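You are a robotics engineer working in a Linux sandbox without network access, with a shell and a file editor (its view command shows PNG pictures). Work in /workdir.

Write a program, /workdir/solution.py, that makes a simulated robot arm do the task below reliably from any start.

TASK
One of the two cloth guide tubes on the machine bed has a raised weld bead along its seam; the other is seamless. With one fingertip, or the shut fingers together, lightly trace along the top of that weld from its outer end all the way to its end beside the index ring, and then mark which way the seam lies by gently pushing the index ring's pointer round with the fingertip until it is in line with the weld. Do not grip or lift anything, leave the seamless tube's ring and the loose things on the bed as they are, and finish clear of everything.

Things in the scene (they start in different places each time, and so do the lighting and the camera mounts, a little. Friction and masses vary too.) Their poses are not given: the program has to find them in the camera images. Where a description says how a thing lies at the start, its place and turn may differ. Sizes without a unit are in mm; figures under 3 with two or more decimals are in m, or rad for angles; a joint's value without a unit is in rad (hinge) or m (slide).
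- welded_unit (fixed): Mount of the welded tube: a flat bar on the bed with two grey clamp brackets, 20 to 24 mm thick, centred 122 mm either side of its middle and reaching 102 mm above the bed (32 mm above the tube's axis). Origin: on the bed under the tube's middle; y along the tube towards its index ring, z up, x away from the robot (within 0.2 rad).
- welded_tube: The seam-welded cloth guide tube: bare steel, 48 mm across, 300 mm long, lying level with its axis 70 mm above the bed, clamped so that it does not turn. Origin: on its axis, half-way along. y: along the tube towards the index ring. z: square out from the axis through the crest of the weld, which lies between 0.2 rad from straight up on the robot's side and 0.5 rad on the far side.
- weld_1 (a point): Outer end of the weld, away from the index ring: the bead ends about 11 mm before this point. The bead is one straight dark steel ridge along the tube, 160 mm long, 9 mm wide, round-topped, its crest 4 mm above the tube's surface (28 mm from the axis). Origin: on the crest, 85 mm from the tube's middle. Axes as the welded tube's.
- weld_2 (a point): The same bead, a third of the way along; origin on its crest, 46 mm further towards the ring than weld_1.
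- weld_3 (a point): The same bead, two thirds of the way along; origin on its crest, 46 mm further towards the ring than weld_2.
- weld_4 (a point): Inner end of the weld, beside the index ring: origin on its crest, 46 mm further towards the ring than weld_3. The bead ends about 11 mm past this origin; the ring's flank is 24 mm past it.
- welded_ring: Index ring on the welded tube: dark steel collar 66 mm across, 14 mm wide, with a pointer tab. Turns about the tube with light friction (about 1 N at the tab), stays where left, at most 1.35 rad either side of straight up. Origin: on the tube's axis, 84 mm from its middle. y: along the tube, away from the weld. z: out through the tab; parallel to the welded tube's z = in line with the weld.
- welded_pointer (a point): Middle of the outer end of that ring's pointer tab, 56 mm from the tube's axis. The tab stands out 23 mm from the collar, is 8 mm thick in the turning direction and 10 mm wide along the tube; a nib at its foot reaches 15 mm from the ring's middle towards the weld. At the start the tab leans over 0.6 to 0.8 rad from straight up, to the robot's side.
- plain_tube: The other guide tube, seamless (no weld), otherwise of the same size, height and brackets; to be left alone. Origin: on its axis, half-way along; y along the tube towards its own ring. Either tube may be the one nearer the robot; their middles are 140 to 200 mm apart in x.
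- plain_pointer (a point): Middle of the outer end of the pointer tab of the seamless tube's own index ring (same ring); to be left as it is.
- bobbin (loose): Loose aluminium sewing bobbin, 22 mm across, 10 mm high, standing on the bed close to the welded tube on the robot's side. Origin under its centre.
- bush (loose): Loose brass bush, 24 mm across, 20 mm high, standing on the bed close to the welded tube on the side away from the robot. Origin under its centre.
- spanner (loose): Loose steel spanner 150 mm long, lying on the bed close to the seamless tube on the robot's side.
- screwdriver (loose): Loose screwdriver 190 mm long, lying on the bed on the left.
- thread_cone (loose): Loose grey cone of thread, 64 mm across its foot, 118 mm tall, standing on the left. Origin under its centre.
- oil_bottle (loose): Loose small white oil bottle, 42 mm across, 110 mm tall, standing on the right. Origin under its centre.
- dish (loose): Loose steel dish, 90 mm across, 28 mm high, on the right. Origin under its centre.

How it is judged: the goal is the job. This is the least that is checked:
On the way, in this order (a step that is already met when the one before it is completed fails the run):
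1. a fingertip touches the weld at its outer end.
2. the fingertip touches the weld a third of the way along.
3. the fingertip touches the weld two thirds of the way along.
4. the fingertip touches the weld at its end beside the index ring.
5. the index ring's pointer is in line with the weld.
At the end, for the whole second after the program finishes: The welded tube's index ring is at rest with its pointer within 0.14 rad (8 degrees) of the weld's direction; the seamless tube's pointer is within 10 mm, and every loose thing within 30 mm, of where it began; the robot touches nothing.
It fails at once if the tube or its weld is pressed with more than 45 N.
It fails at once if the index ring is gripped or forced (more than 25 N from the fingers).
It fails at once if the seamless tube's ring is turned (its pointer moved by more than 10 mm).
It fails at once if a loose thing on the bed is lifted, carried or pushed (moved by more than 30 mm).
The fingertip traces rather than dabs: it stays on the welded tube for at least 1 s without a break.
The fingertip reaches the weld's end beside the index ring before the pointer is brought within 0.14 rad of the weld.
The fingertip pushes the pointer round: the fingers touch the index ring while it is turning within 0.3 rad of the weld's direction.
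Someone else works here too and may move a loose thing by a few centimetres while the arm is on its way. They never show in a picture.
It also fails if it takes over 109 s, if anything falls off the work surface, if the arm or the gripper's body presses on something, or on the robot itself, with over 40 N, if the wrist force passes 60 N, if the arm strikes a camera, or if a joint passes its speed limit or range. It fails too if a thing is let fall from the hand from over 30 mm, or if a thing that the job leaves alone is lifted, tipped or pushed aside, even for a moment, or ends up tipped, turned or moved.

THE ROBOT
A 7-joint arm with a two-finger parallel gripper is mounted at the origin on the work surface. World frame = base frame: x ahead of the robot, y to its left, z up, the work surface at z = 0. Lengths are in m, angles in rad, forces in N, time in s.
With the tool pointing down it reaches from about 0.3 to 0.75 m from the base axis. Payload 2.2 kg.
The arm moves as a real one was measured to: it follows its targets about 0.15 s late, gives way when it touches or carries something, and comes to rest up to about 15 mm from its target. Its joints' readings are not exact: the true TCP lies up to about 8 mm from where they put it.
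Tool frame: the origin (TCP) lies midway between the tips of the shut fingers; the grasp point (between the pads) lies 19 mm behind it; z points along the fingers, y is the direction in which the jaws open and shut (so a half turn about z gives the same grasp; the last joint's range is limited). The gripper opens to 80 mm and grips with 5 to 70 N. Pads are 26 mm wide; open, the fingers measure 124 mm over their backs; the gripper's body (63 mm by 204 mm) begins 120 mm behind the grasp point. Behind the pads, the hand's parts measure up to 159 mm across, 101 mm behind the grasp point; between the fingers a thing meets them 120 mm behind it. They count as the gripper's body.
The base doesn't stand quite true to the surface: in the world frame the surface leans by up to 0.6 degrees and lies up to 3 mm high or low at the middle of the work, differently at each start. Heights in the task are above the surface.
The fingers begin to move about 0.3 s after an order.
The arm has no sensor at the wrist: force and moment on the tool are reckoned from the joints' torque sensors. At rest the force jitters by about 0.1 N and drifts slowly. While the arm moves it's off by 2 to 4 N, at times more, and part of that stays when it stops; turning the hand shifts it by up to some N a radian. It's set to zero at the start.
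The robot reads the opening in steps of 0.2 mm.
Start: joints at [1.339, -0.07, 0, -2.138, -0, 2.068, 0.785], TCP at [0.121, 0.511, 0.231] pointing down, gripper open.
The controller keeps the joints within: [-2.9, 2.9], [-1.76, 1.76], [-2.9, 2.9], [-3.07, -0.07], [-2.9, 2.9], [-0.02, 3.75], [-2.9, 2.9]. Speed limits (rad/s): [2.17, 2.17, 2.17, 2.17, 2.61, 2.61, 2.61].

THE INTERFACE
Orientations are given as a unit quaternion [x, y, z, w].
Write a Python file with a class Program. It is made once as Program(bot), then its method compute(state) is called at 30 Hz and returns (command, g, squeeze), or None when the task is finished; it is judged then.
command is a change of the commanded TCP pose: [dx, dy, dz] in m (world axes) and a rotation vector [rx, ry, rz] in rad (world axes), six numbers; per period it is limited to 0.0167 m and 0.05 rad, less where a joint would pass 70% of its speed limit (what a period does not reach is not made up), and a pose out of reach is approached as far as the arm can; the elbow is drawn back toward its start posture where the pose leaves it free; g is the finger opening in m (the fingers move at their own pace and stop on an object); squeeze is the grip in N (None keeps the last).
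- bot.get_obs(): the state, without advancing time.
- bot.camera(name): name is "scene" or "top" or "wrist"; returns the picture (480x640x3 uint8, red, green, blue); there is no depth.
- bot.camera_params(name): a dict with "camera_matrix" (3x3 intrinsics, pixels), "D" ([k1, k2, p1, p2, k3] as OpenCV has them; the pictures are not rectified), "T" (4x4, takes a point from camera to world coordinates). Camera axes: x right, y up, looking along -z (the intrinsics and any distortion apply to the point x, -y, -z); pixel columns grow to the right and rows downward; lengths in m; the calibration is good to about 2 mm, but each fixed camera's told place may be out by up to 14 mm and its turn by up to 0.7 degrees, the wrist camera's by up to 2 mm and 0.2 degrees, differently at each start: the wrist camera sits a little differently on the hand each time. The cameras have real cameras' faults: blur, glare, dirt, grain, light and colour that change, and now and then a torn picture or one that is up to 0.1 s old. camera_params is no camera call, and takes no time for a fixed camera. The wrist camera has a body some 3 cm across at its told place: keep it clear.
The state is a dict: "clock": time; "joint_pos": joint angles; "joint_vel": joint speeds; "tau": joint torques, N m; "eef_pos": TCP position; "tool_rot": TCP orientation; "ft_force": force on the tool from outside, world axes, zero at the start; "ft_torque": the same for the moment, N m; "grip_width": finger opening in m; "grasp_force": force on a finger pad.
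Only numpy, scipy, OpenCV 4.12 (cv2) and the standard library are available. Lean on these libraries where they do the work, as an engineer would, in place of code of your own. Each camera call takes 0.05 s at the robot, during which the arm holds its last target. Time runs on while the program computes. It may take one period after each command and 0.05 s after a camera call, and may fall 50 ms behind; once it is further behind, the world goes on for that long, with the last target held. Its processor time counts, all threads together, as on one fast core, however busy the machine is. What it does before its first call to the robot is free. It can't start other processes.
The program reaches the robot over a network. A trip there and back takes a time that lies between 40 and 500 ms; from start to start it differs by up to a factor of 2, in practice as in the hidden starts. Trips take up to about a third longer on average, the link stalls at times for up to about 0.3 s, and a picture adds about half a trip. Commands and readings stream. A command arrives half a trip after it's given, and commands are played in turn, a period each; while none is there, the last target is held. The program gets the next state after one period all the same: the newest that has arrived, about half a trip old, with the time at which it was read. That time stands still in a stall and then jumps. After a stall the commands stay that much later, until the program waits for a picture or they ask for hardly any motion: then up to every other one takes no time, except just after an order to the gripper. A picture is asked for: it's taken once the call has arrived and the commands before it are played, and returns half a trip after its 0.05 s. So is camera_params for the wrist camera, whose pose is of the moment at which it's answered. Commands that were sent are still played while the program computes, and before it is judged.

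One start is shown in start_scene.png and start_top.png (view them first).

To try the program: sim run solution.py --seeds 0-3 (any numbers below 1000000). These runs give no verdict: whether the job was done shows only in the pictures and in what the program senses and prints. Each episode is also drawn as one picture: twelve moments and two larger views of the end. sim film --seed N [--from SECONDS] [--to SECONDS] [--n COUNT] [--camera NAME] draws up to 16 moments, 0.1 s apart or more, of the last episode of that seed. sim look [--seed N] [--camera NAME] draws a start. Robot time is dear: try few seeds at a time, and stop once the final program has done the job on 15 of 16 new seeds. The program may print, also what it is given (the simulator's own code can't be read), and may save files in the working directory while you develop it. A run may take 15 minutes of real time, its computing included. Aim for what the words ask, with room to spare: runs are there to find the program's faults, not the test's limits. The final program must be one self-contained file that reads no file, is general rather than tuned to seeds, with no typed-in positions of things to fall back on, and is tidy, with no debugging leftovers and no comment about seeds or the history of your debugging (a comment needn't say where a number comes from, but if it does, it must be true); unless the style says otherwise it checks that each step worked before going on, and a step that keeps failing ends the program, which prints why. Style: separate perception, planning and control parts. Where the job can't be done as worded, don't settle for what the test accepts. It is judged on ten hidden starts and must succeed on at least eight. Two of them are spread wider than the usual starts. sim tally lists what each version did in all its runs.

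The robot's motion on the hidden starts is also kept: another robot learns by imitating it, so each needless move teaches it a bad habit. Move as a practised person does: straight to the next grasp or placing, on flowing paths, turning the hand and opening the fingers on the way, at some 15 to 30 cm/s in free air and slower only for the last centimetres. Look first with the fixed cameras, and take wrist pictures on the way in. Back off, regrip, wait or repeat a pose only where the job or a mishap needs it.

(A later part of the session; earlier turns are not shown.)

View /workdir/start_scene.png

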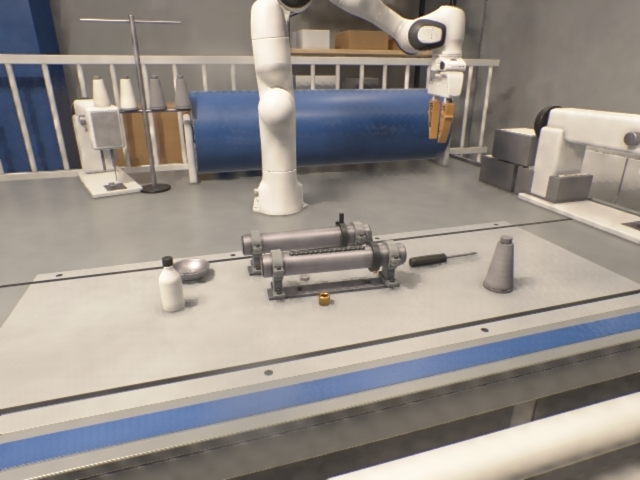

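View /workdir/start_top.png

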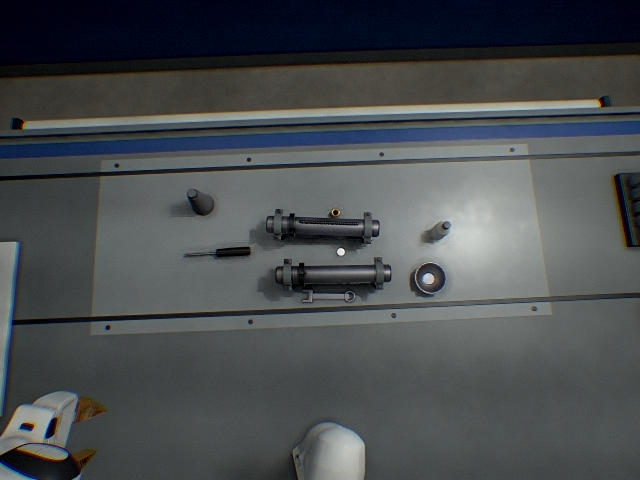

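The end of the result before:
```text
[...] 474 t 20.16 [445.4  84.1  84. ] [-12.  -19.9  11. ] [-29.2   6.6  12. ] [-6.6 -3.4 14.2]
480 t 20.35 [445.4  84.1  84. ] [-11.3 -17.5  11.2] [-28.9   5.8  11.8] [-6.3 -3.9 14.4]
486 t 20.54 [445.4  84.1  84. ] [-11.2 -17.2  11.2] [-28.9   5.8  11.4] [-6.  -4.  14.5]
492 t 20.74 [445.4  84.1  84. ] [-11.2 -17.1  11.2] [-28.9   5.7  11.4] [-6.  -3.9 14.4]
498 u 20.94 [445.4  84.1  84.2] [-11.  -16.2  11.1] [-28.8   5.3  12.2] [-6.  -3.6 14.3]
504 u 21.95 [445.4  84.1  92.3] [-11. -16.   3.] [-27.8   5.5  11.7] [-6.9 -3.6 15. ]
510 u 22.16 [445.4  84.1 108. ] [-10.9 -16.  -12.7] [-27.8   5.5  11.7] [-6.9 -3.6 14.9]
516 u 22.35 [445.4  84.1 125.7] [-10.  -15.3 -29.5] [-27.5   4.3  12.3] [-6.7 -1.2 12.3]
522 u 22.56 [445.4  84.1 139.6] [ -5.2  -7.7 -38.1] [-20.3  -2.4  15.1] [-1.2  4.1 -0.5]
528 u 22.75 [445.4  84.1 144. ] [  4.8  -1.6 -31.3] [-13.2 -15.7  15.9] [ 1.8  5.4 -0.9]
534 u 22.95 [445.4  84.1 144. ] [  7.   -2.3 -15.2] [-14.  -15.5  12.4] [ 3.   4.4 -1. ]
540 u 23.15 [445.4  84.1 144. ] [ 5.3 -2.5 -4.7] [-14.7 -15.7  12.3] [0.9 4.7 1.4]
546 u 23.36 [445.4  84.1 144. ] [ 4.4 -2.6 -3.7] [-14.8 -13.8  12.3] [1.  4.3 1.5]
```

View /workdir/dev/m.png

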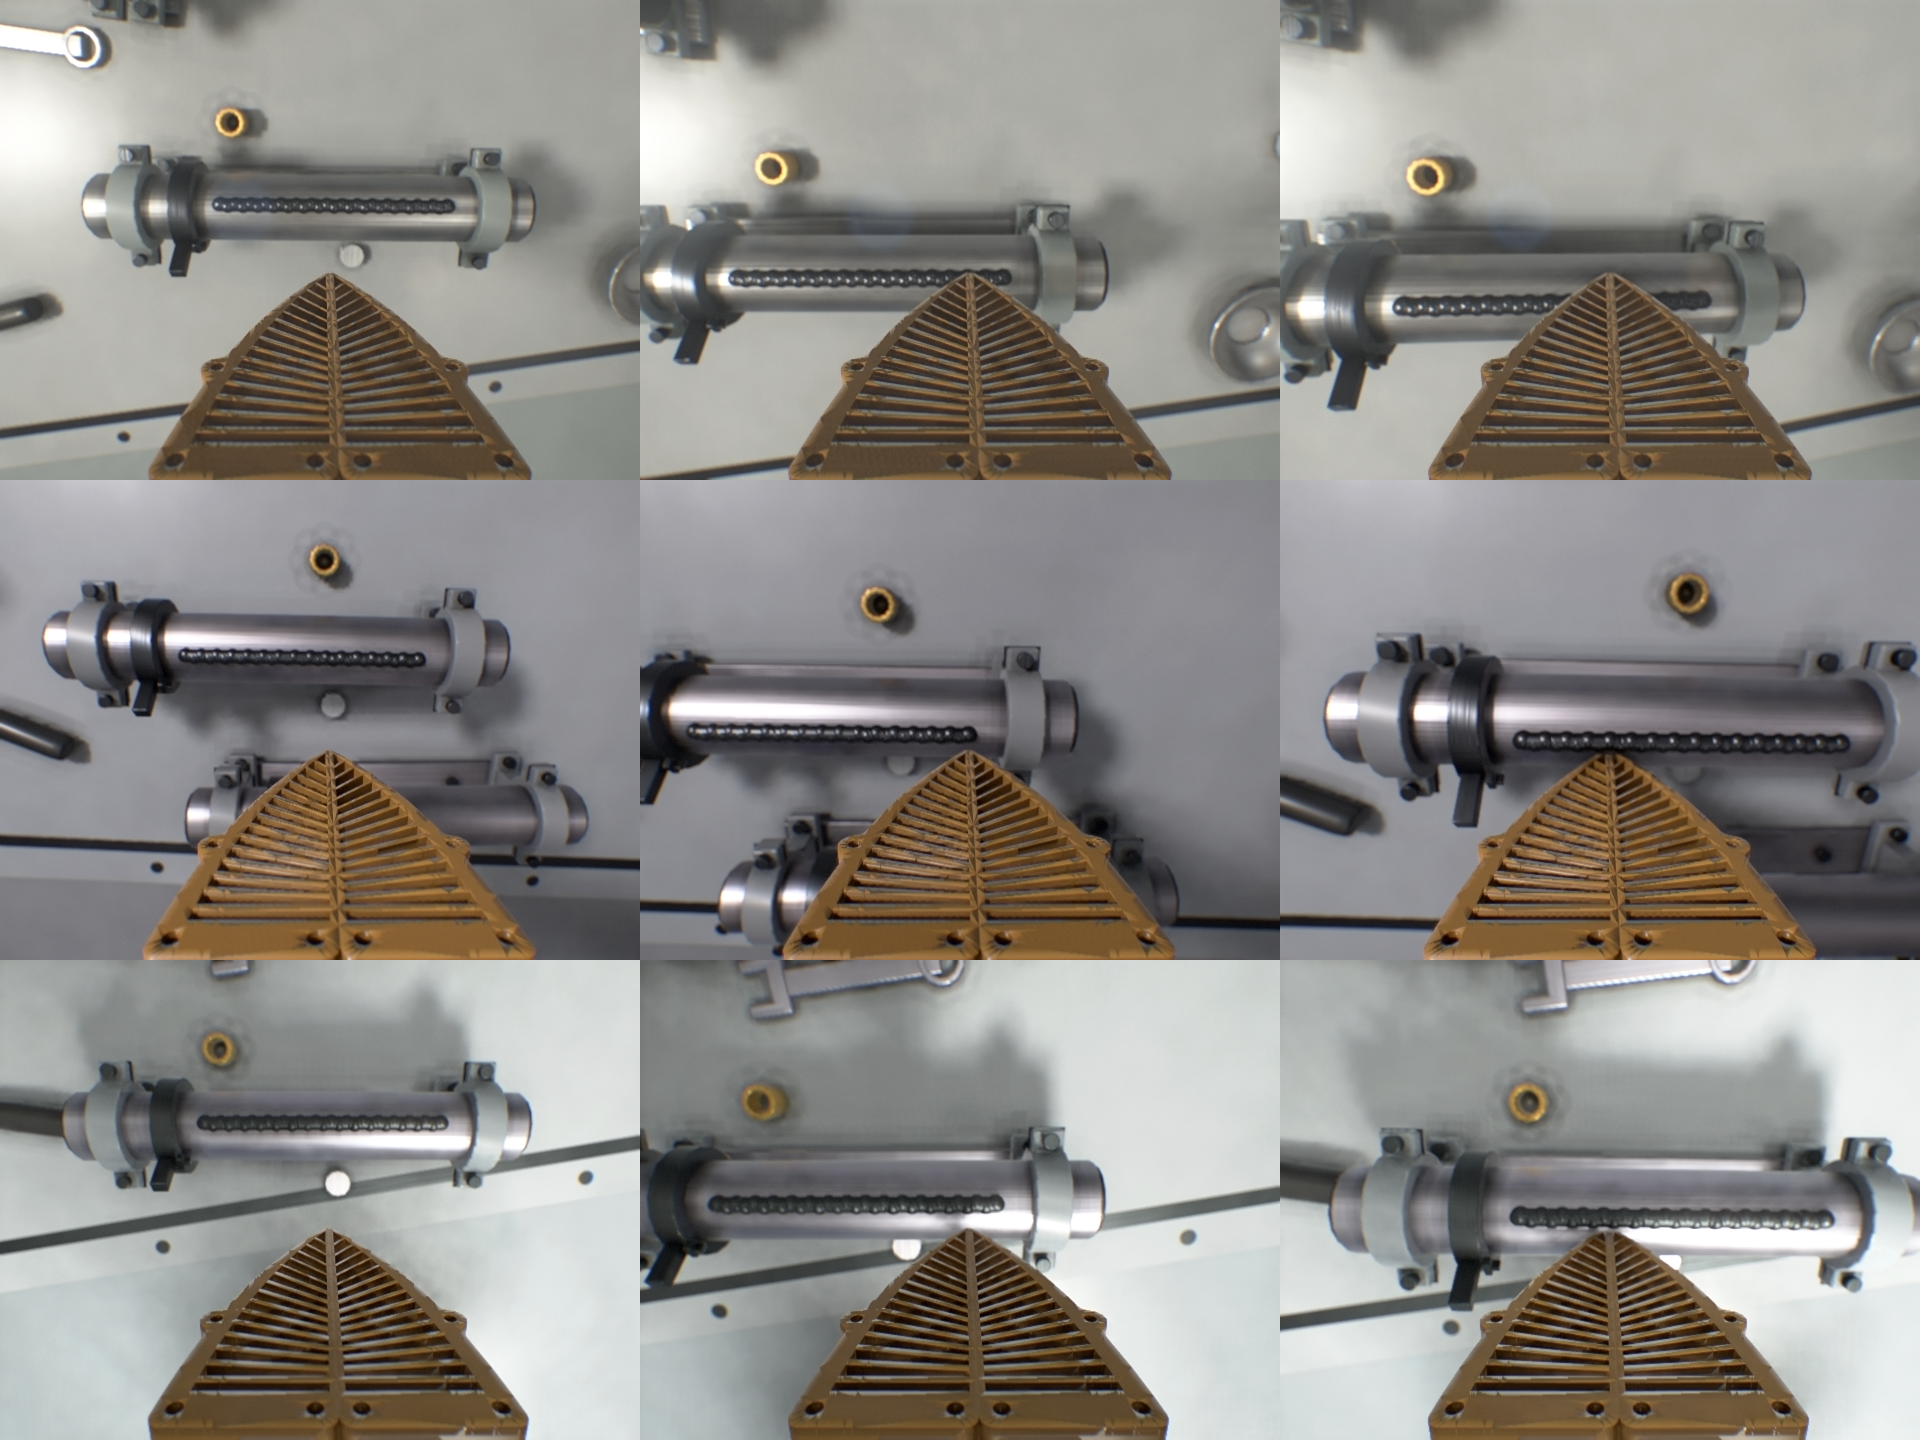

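```bash
cd /workdir; cat > dev/v1.py <<'E'
import pickle,cv2,numpy as np
from scipy.spatial.transform import Rotation as R
np.set_printoptions(precision=1,suppress=True,linewidth=200)
rows=[]
for k in (592,582):
    log,pics,b=pickle.load(open(f'data/p1_{k}.pkl','rb'))
    rows.append(np.hstack([cv2.resize(pics[i][1][200:350,230:430,::-1],None,fx=4,fy=4,interpolation=cv2.INTER_CUBIC) for i in (5,6)]))
    for i,(st,p,q,ph) in enumerate(log):
        if (k==592 and 405<i<436) or (k==582 and i%5==0 and ph in 'dt' and i>300): print(i,ph,'%.2f'%st['clock'],p*1e3,np.array2string(st['eef_pos']*1e3,precision=2),(R.from_quat(st['tool_rot'])*R.from_quat(q).inv()).as_rotvec()*1e3,st['ft_force'],st['grip_width'],round(st['grasp_force'],1))
cv2.imwrite('dev/m.png',np.vstack(rows))
E
python3 dev/v1.py; sim film --seed 2 --from 15 --to 20 --n 4
```

View /workdir/dev/m.png

View /workdir/pics/film_5_2.png

```text
406 t 16.16 [585.2 -97.1  82.7] [ 576.56 -112.43   95.96] [ 2.8 14.6  1. ] [-4.3 -5.8 11.4] 0.00048000000000000007 5.3
407 t 16.18 [585.4 -95.7  82.7] [ 576.6  -112.27   95.96] [ 2.3 14.7  2. ] [-3.9 -6.  11.5] 0.00048000000000000007 5.3
408 t 16.22 [585.7 -94.2  82.7] [ 576.64 -112.06   95.96] [ 1.5 14.8  3.3] [-3.9 -7.1 11.7] 0.00048000000000000007 5.3
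409 t 16.26 [586.  -92.6  82.7] [ 576.7  -111.78   95.96] [ 0.3 15.   4.4] [-4.1 -7.7 11. ] 0.00048000000000000007 5.4
410 t 16.29 [586.3 -91.1  82.7] [ 576.74 -111.56   95.95] [-0.7 15.2  5.1] [-3.9 -8.2 11.1] 0.00048000000000000007 5.4
411 t 16.32 [586.6 -89.5  82.7] [ 576.79 -111.34   95.95] [-1.8 15.4  5.6] [-4.1 -8.3 10.9] 0.00048000000000000007 5.4
412 t 16.36 [586.9 -87.9  82.7] [ 576.83 -111.11   95.95] [-2.9 15.6  6. ] [-4.2 -8.8 10.9] 0.00048000000000000007 5.4
413 t 16.39 [587.2 -86.2  82.7] [ 576.9  -110.83   95.95] [-4.  15.8  6.3] [-4.4 -9.5 10.6] 0.00048000000000000007 5.4
414 t 16.43 [587.5 -84.6  82.7] [ 577.04 -110.37   95.96] [-4.9 15.8  6.5] [-3.8 -8.8 10.4] 0.00048000000000000007 5.4
415 t 16.46 [587.8 -82.9  82.7] [ 577.27 -109.65   95.98] [-5.4 15.6  6.6] [-3.6 -8.8 10.5] 0.00048000000000000007 5.3
416 t 16.49 [588.1 -81.2  82.7] [ 577.63 -108.61   96.02] [-5.5 15.1  6.7] [-3.1 -9.2 10.8] 0.00048000000000000007 5.2
417 t 16.52 [588.4 -79.4  82.7] [ 578.1  -107.25   96.07] [-5.3 14.3  6.8] [-3.1 -9.5  9.9] 0.00048000000000000007 5.1
418 t 16.56 [588.7 -77.7  82.7] [ 578.63 -105.64   96.1 ] [-4.9 13.5  7. ] [-3.4 -8.3 10.6] 0.00048000000000000007 5.0
419 t 16.58 [589.  -75.9  82.7] [ 579.04 -104.33   96.11] [-4.6 12.9  7.1] [-4.1 -7.8 10.3] 0.00048000000000000007 5.0
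420 t 16.62 [589.4 -74.2  82.7] [ 579.58 -102.53   96.11] [-4.3 12.2  7.4] [-4.3 -7.8  9.9] 0.00048000000000000007 5.1
421 t 16.66 [589.7 -72.4  82.7] [ 580.22 -100.29   96.11] [-4.2 11.4  7.7] [-3.3 -8.6 10. ] 0.00048000000000000007 5.1
422 t 16.69 [590.  -70.6  82.7] [580.69 -98.55  96.12] [-4.3 10.8  7.9] [-3.4 -9.3  9.6] 0.00048000000000000007 5.1
423 t 16.72 [590.3 -68.8  82.7] [581.03 -97.27  96.13] [-4.3 10.4  8.1] [-3.  -9.4  9.4] 0.00048000000000000007 5.1
424 t 16.75 [590.7 -67.   82.7] [581.46 -95.58  96.15] [-4.4 10.   8.2] [ -3.7 -10.    9.4] 0.00048000000000000007 5.1
425 t 16.79 [591.  -65.2  82.7] [582.22 -91.18  96.03] [-0.3  9.   7.1] [ -2.6 -11.5   5. ] 0.00048000000000000007 9.3
426 t 16.82 [591.3 -63.4  82.7] [582.65 -89.06  95.92] [-3.4  9.3 10.8] [ -6.9 -14.1  14.6] 0.00048000000000000007 22.5
427 t 16.85 [591.6 -61.6  82.7] [582.7  -89.31  96.04] [-7.6  9.7 11.8] [ -6.5 -11.2  13.1] 0.00048000000000000007 21.1
428 t 16.88 [592.  -59.8  82.7] [582.7  -89.36  96.05] [-10.3  10.   11.1] [ -6.5 -11.3  13.3] 0.00048000000000000007 22.2
429 t 16.93 [592.3 -58.   82.7] [582.74 -89.18  96.05] [-11.5  10.2  10.2] [ -6.8 -12.7  13.8] 0.00048000000000000007 21.8
430 t 16.96 [592.6 -56.2  82.7] [582.75 -89.1   96.05] [-12.5  10.3   9.8] [ -6.8 -13.1  13.4] 0.00048000000000000007 21.5
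431 t 16.99 [592.9 -54.4  82.7] [582.78 -88.96  96.06] [-13.6  10.5   9.5] [ -6.7 -14.4  13.2] 0.00048000000000000007 21.7
432 t 17.02 [593.3 -52.7  82.7] [582.8  -88.84  96.06] [-15.2  10.7   9.4] [ -7.  -15.   12.7] 0.00048000000000000007 21.3
433 t 17.05 [593.6 -50.9  82.7] [582.83 -88.73  96.07] [-16.5  10.8   9.5] [ -7.2 -16.   13. ] 0.00048000000000000007 21.3
434 t 17.09 [593.9 -49.1  82.7] [582.88 -88.5   96.08] [-19.1  11.1   9.6] [ -6.4 -10.   14. ] 0.00048000000000000007 11.6
435 t 17.12 [594.2 -47.4  82.7] [583.19 -86.82  96.12] [-19.4  11.    9.8] [ -5.4 -18.    7.7] 0.00048000000000000007 13.0
305 d 13.25 [584.6 -21.   98. ] [578.14 -19.94 104.7 ] [-4.7 18.8 -7. ] [-0.6 -2.  -2.2] 0.00048000000000000007 0.0
310 d 13.42 [584.6 -21.   96.3] [578.33 -19.88 103.08] [-4.3 19.1 -7. ] [-0.4 -1.7 -2.8] 0.00048000000000000007 0.0
315 d 13.59 [584.6 -21.   94.7] [578.53 -19.82 101.37] [-3.9 19.4 -7. ] [ 0.1 -1.6 -3.1] 0.00048000000000000007 0.0
320 d 13.74 [584.6 -21.   93. ] [578.62 -19.77  99.88] [-3.6 19.5 -7. ] [-0.3 -1.5 -1.8] 0.00048000000000000007 0.2
325 d 13.93 [584.6 -21.   91.3] [578.68 -20.11  99.14] [-3.3 19.2 -7.7] [-0.5 -1.8 -0.1] 0.00048000000000000007 1.2
330 d 14.08 [584.6 -21.   89.7] [578.68 -20.16  98.75] [-2.9 18.7 -8. ] [-1.1 -1.5  1.1] 0.00048000000000000007 1.7
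335 d 14.24 [584.6 -21.   88. ] [578.65 -20.42  98.24] [-2.7 18.1 -8.5] [-1.2 -1.4  2. ] 0.00048000000000000007 2.2
340 d 14.43 [584.6 -21.   86.3] [578.63 -20.41  97.87] [-2.3 17.7 -8.6] [-1.2 -2.   3.2] 0.00048000000000000007 2.8
345 d 14.58 [584.6 -21.   84.7] [578.61 -20.42  97.53] [-2.  17.2 -8.8] [-2.3 -1.6  4.5] 0.00048000000000000007 3.4
350 d 14.75 [584.6 -21.   83. ] [578.59 -20.4   97.24] [-1.7 16.6 -8.9] [-2.9 -1.5  5.4] 0.00048000000000000007 4.0
355 d 14.92 [584.6 -21.   81.3] [578.57 -20.38  96.96] [-1.4 16.1 -8.9] [-3.2 -1.9  6.8] 0.00048000000000000007 4.7
360 d 15.08 [584.6 -21.   81.3] [578.55 -20.36  96.71] [-1.2 15.6 -9. ] [-3.8 -2.1  7.8] 0.00048000000000000007 5.3
365 d 15.24 [584.6 -21.   81.3] [578.54 -20.34  96.47] [-0.9 15.2 -9.1] [-3.9 -2.2  9.8] 0.00048000000000000007 5.9
370 d 15.42 [584.6 -21.   81.3] [578.54 -20.5   96.12] [-0.7 14.8 -9.4] [-3.8 -2.2 10.4] 0.00048000000000000007 7.3
375 d 15.58 [584.6 -21.   81.3] [578.54 -20.46  96.12] [-0.5 14.8 -9.5] [-3.8 -2.4 10.2] 0.00048000000000000007 7.4
380 d 15.75 [584.6 -21.   81.3] [578.54 -20.46  96.11] [-0.3 14.8 -9.6] [-3.4 -2.5 10.3] 0.00048000000000000007 7.4
385 d 15.92 [584.6 -21.   81.3] [578.54 -20.46  96.11] [-0.1 14.8 -9.6] [-3.5 -2.5 10.5] 0.00048000000000000007 7.4
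390 t 16.80 [584.6 -20.   81.3] [578.54 -20.45  96.1 ] [ 0.4 14.8 -9.8] [-3.5 -2.7 10.5] 0.00048000000000000007 7.4
395 t 16.97 [584.5 -17.2  81.3] [578.54 -20.44  96.1 ] [ 0.4 14.8 -9.8] [-3.6 -2.8 10.6] 0.00048000000000000007 7.4
400 t 17.14 [584.4 -12.8  81.3] [578.54 -20.39  96.1 ] [ 0.5 14.8 -9.7] [-3.5 -3.  10.6] 0.00048000000000000007 7.5
405 t 17.30 [584.2  -7.1  81.3] [578.55 -20.19  96.1 ] [ 0.6 14.7 -9.4] [-3.3 -4.4 10.4] 0.00048000000000000007 7.8
410 t 17.47 [584.   -0.2  81.3] [578.56 -19.76  96.03] [-0.9 14.7 -6.4] [-3.7 -6.4 10.4] 0.00048000000000000007 9.7
415 t 17.64 [583.8   7.5  81.3] [578.55 -19.16  95.95] [-4.9 14.8  0.3] [-2.9 -9.4 10.2] 0.00048000000000000007 10.3
420 t 17.80 [583.5  16.   81.3] [578.55 -18.74  95.86] [-11.5  14.8   2.4] [ -2.7 -11.9  10.5] 0.00048000000000000007 11.3
425 t 17.97 [583.3  24.9  81.3] [578.62 -17.78  95.87] [-19.4  14.7   2.1] [ -4.7 -15.3  14.3] 0.00048000000000000007 16.4
430 t 18.13 [583.   34.   81.3] [578.7  -17.19  95.91] [-29.1  14.6   0.9] [ -4.4 -20.1  13.5] 0.00048000000000000007 16.7
435 t 18.29 [582.7  43.1  81.3] [578.73 -16.53  95.92] [-40.5  14.5   0.1] [ -2.8 -25.2  12.9] 0.00048000000000000007 17.2
440 t 18.47 [582.5  52.   81.3] [578.76 -15.51  95.92] [-53.7  14.   -0.9] [ -1.8 -30.8  10.9] 0.00048000000000000007 17.4
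445 t 18.63 [582.2  60.5  81.3] [578.73 -14.01  95.81] [-64.9  13.4  -2. ] [ -0.5 -12.5   5.9] 0.00048000000000000007 3.6
450 t 18.80 [582.   68.2  81.3] [578.61  -2.28  94.68] [-69.6  12.8   1.5] [ -2.2 -32.1   9.5] 0.00048000000000000007 19.3
455 t 18.98 [581.8  75.1  81.3] [578.71  -1.65  94.75] [-74.1  12.   -2.1] [ -2.6 -36.8   9. ] 0.00048000000000000007 20.7
460 t 19.14 [581.6  80.8  81.3] [578.87  -1.02  94.77] [-85.4  10.7  -3.3] [ -3.6 -41.4   9.2] 0.00048000000000000007 22.5
465 t 19.30 [581.5  85.2  81.3] [578.97  -0.5   94.78] [-95.5   9.4  -4.4] [ -4.1 -45.1  10.3] 0.00048000000000000007 23.9
470 t 19.47 [581.4  88.   81.3] [579.05   0.12  94.76] [-104.4    8.2   -5.5] [ -4.4 -48.3  10.4] 0.0009600000000000001 24.8
475 t 19.63 [581.3  89.   81.3] [579.12   0.89  94.72] [-111.4    7.2   -6.4] [ -4.6 -51.   10.3] 0.0019200000000000003 25.4
480 t 19.81 [581.3  89.   81.3] [579.08   1.64  94.68] [-116.7    6.7   -7.2] [ -4.1 -51.6  10.5] 0.00288 25.8
485 t 19.97 [581.3  89.   81.3] [578.44   1.99  94.52] [-119.8    8.4   -7.6] [-13.8 -47.6  18.5] 0.00368 33.2
490 t 20.13 [581.3  89.   81.3] [568.73  70.81  88.39] [-45.   25.5  12.4] [-4.3 -3.1  4.2] 0.00048000000000000007 3.8
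495 t 20.30 [581.3  89.   81.3] [566.15  90.47  87.05] [-29.4  27.1  17.2] [-6.2 -1.4  2.8] 0.00048000000000000007 3.2
500 t 20.48 [581.3  89.   81.3] [566.4   89.19  86.95] [-17.9  28.8  -1.6] [-6.   0.8  2.1] 0.00048000000000000007 3.4
505 t 20.63 [581.3  89.   81.3] [566.37  89.35  86.95] [-17.2  28.9  -2.3] [-5.7  0.2  2.3] 0.00048000000000000007 3.4
picture: /workdir/pics/part_0_2.png
```

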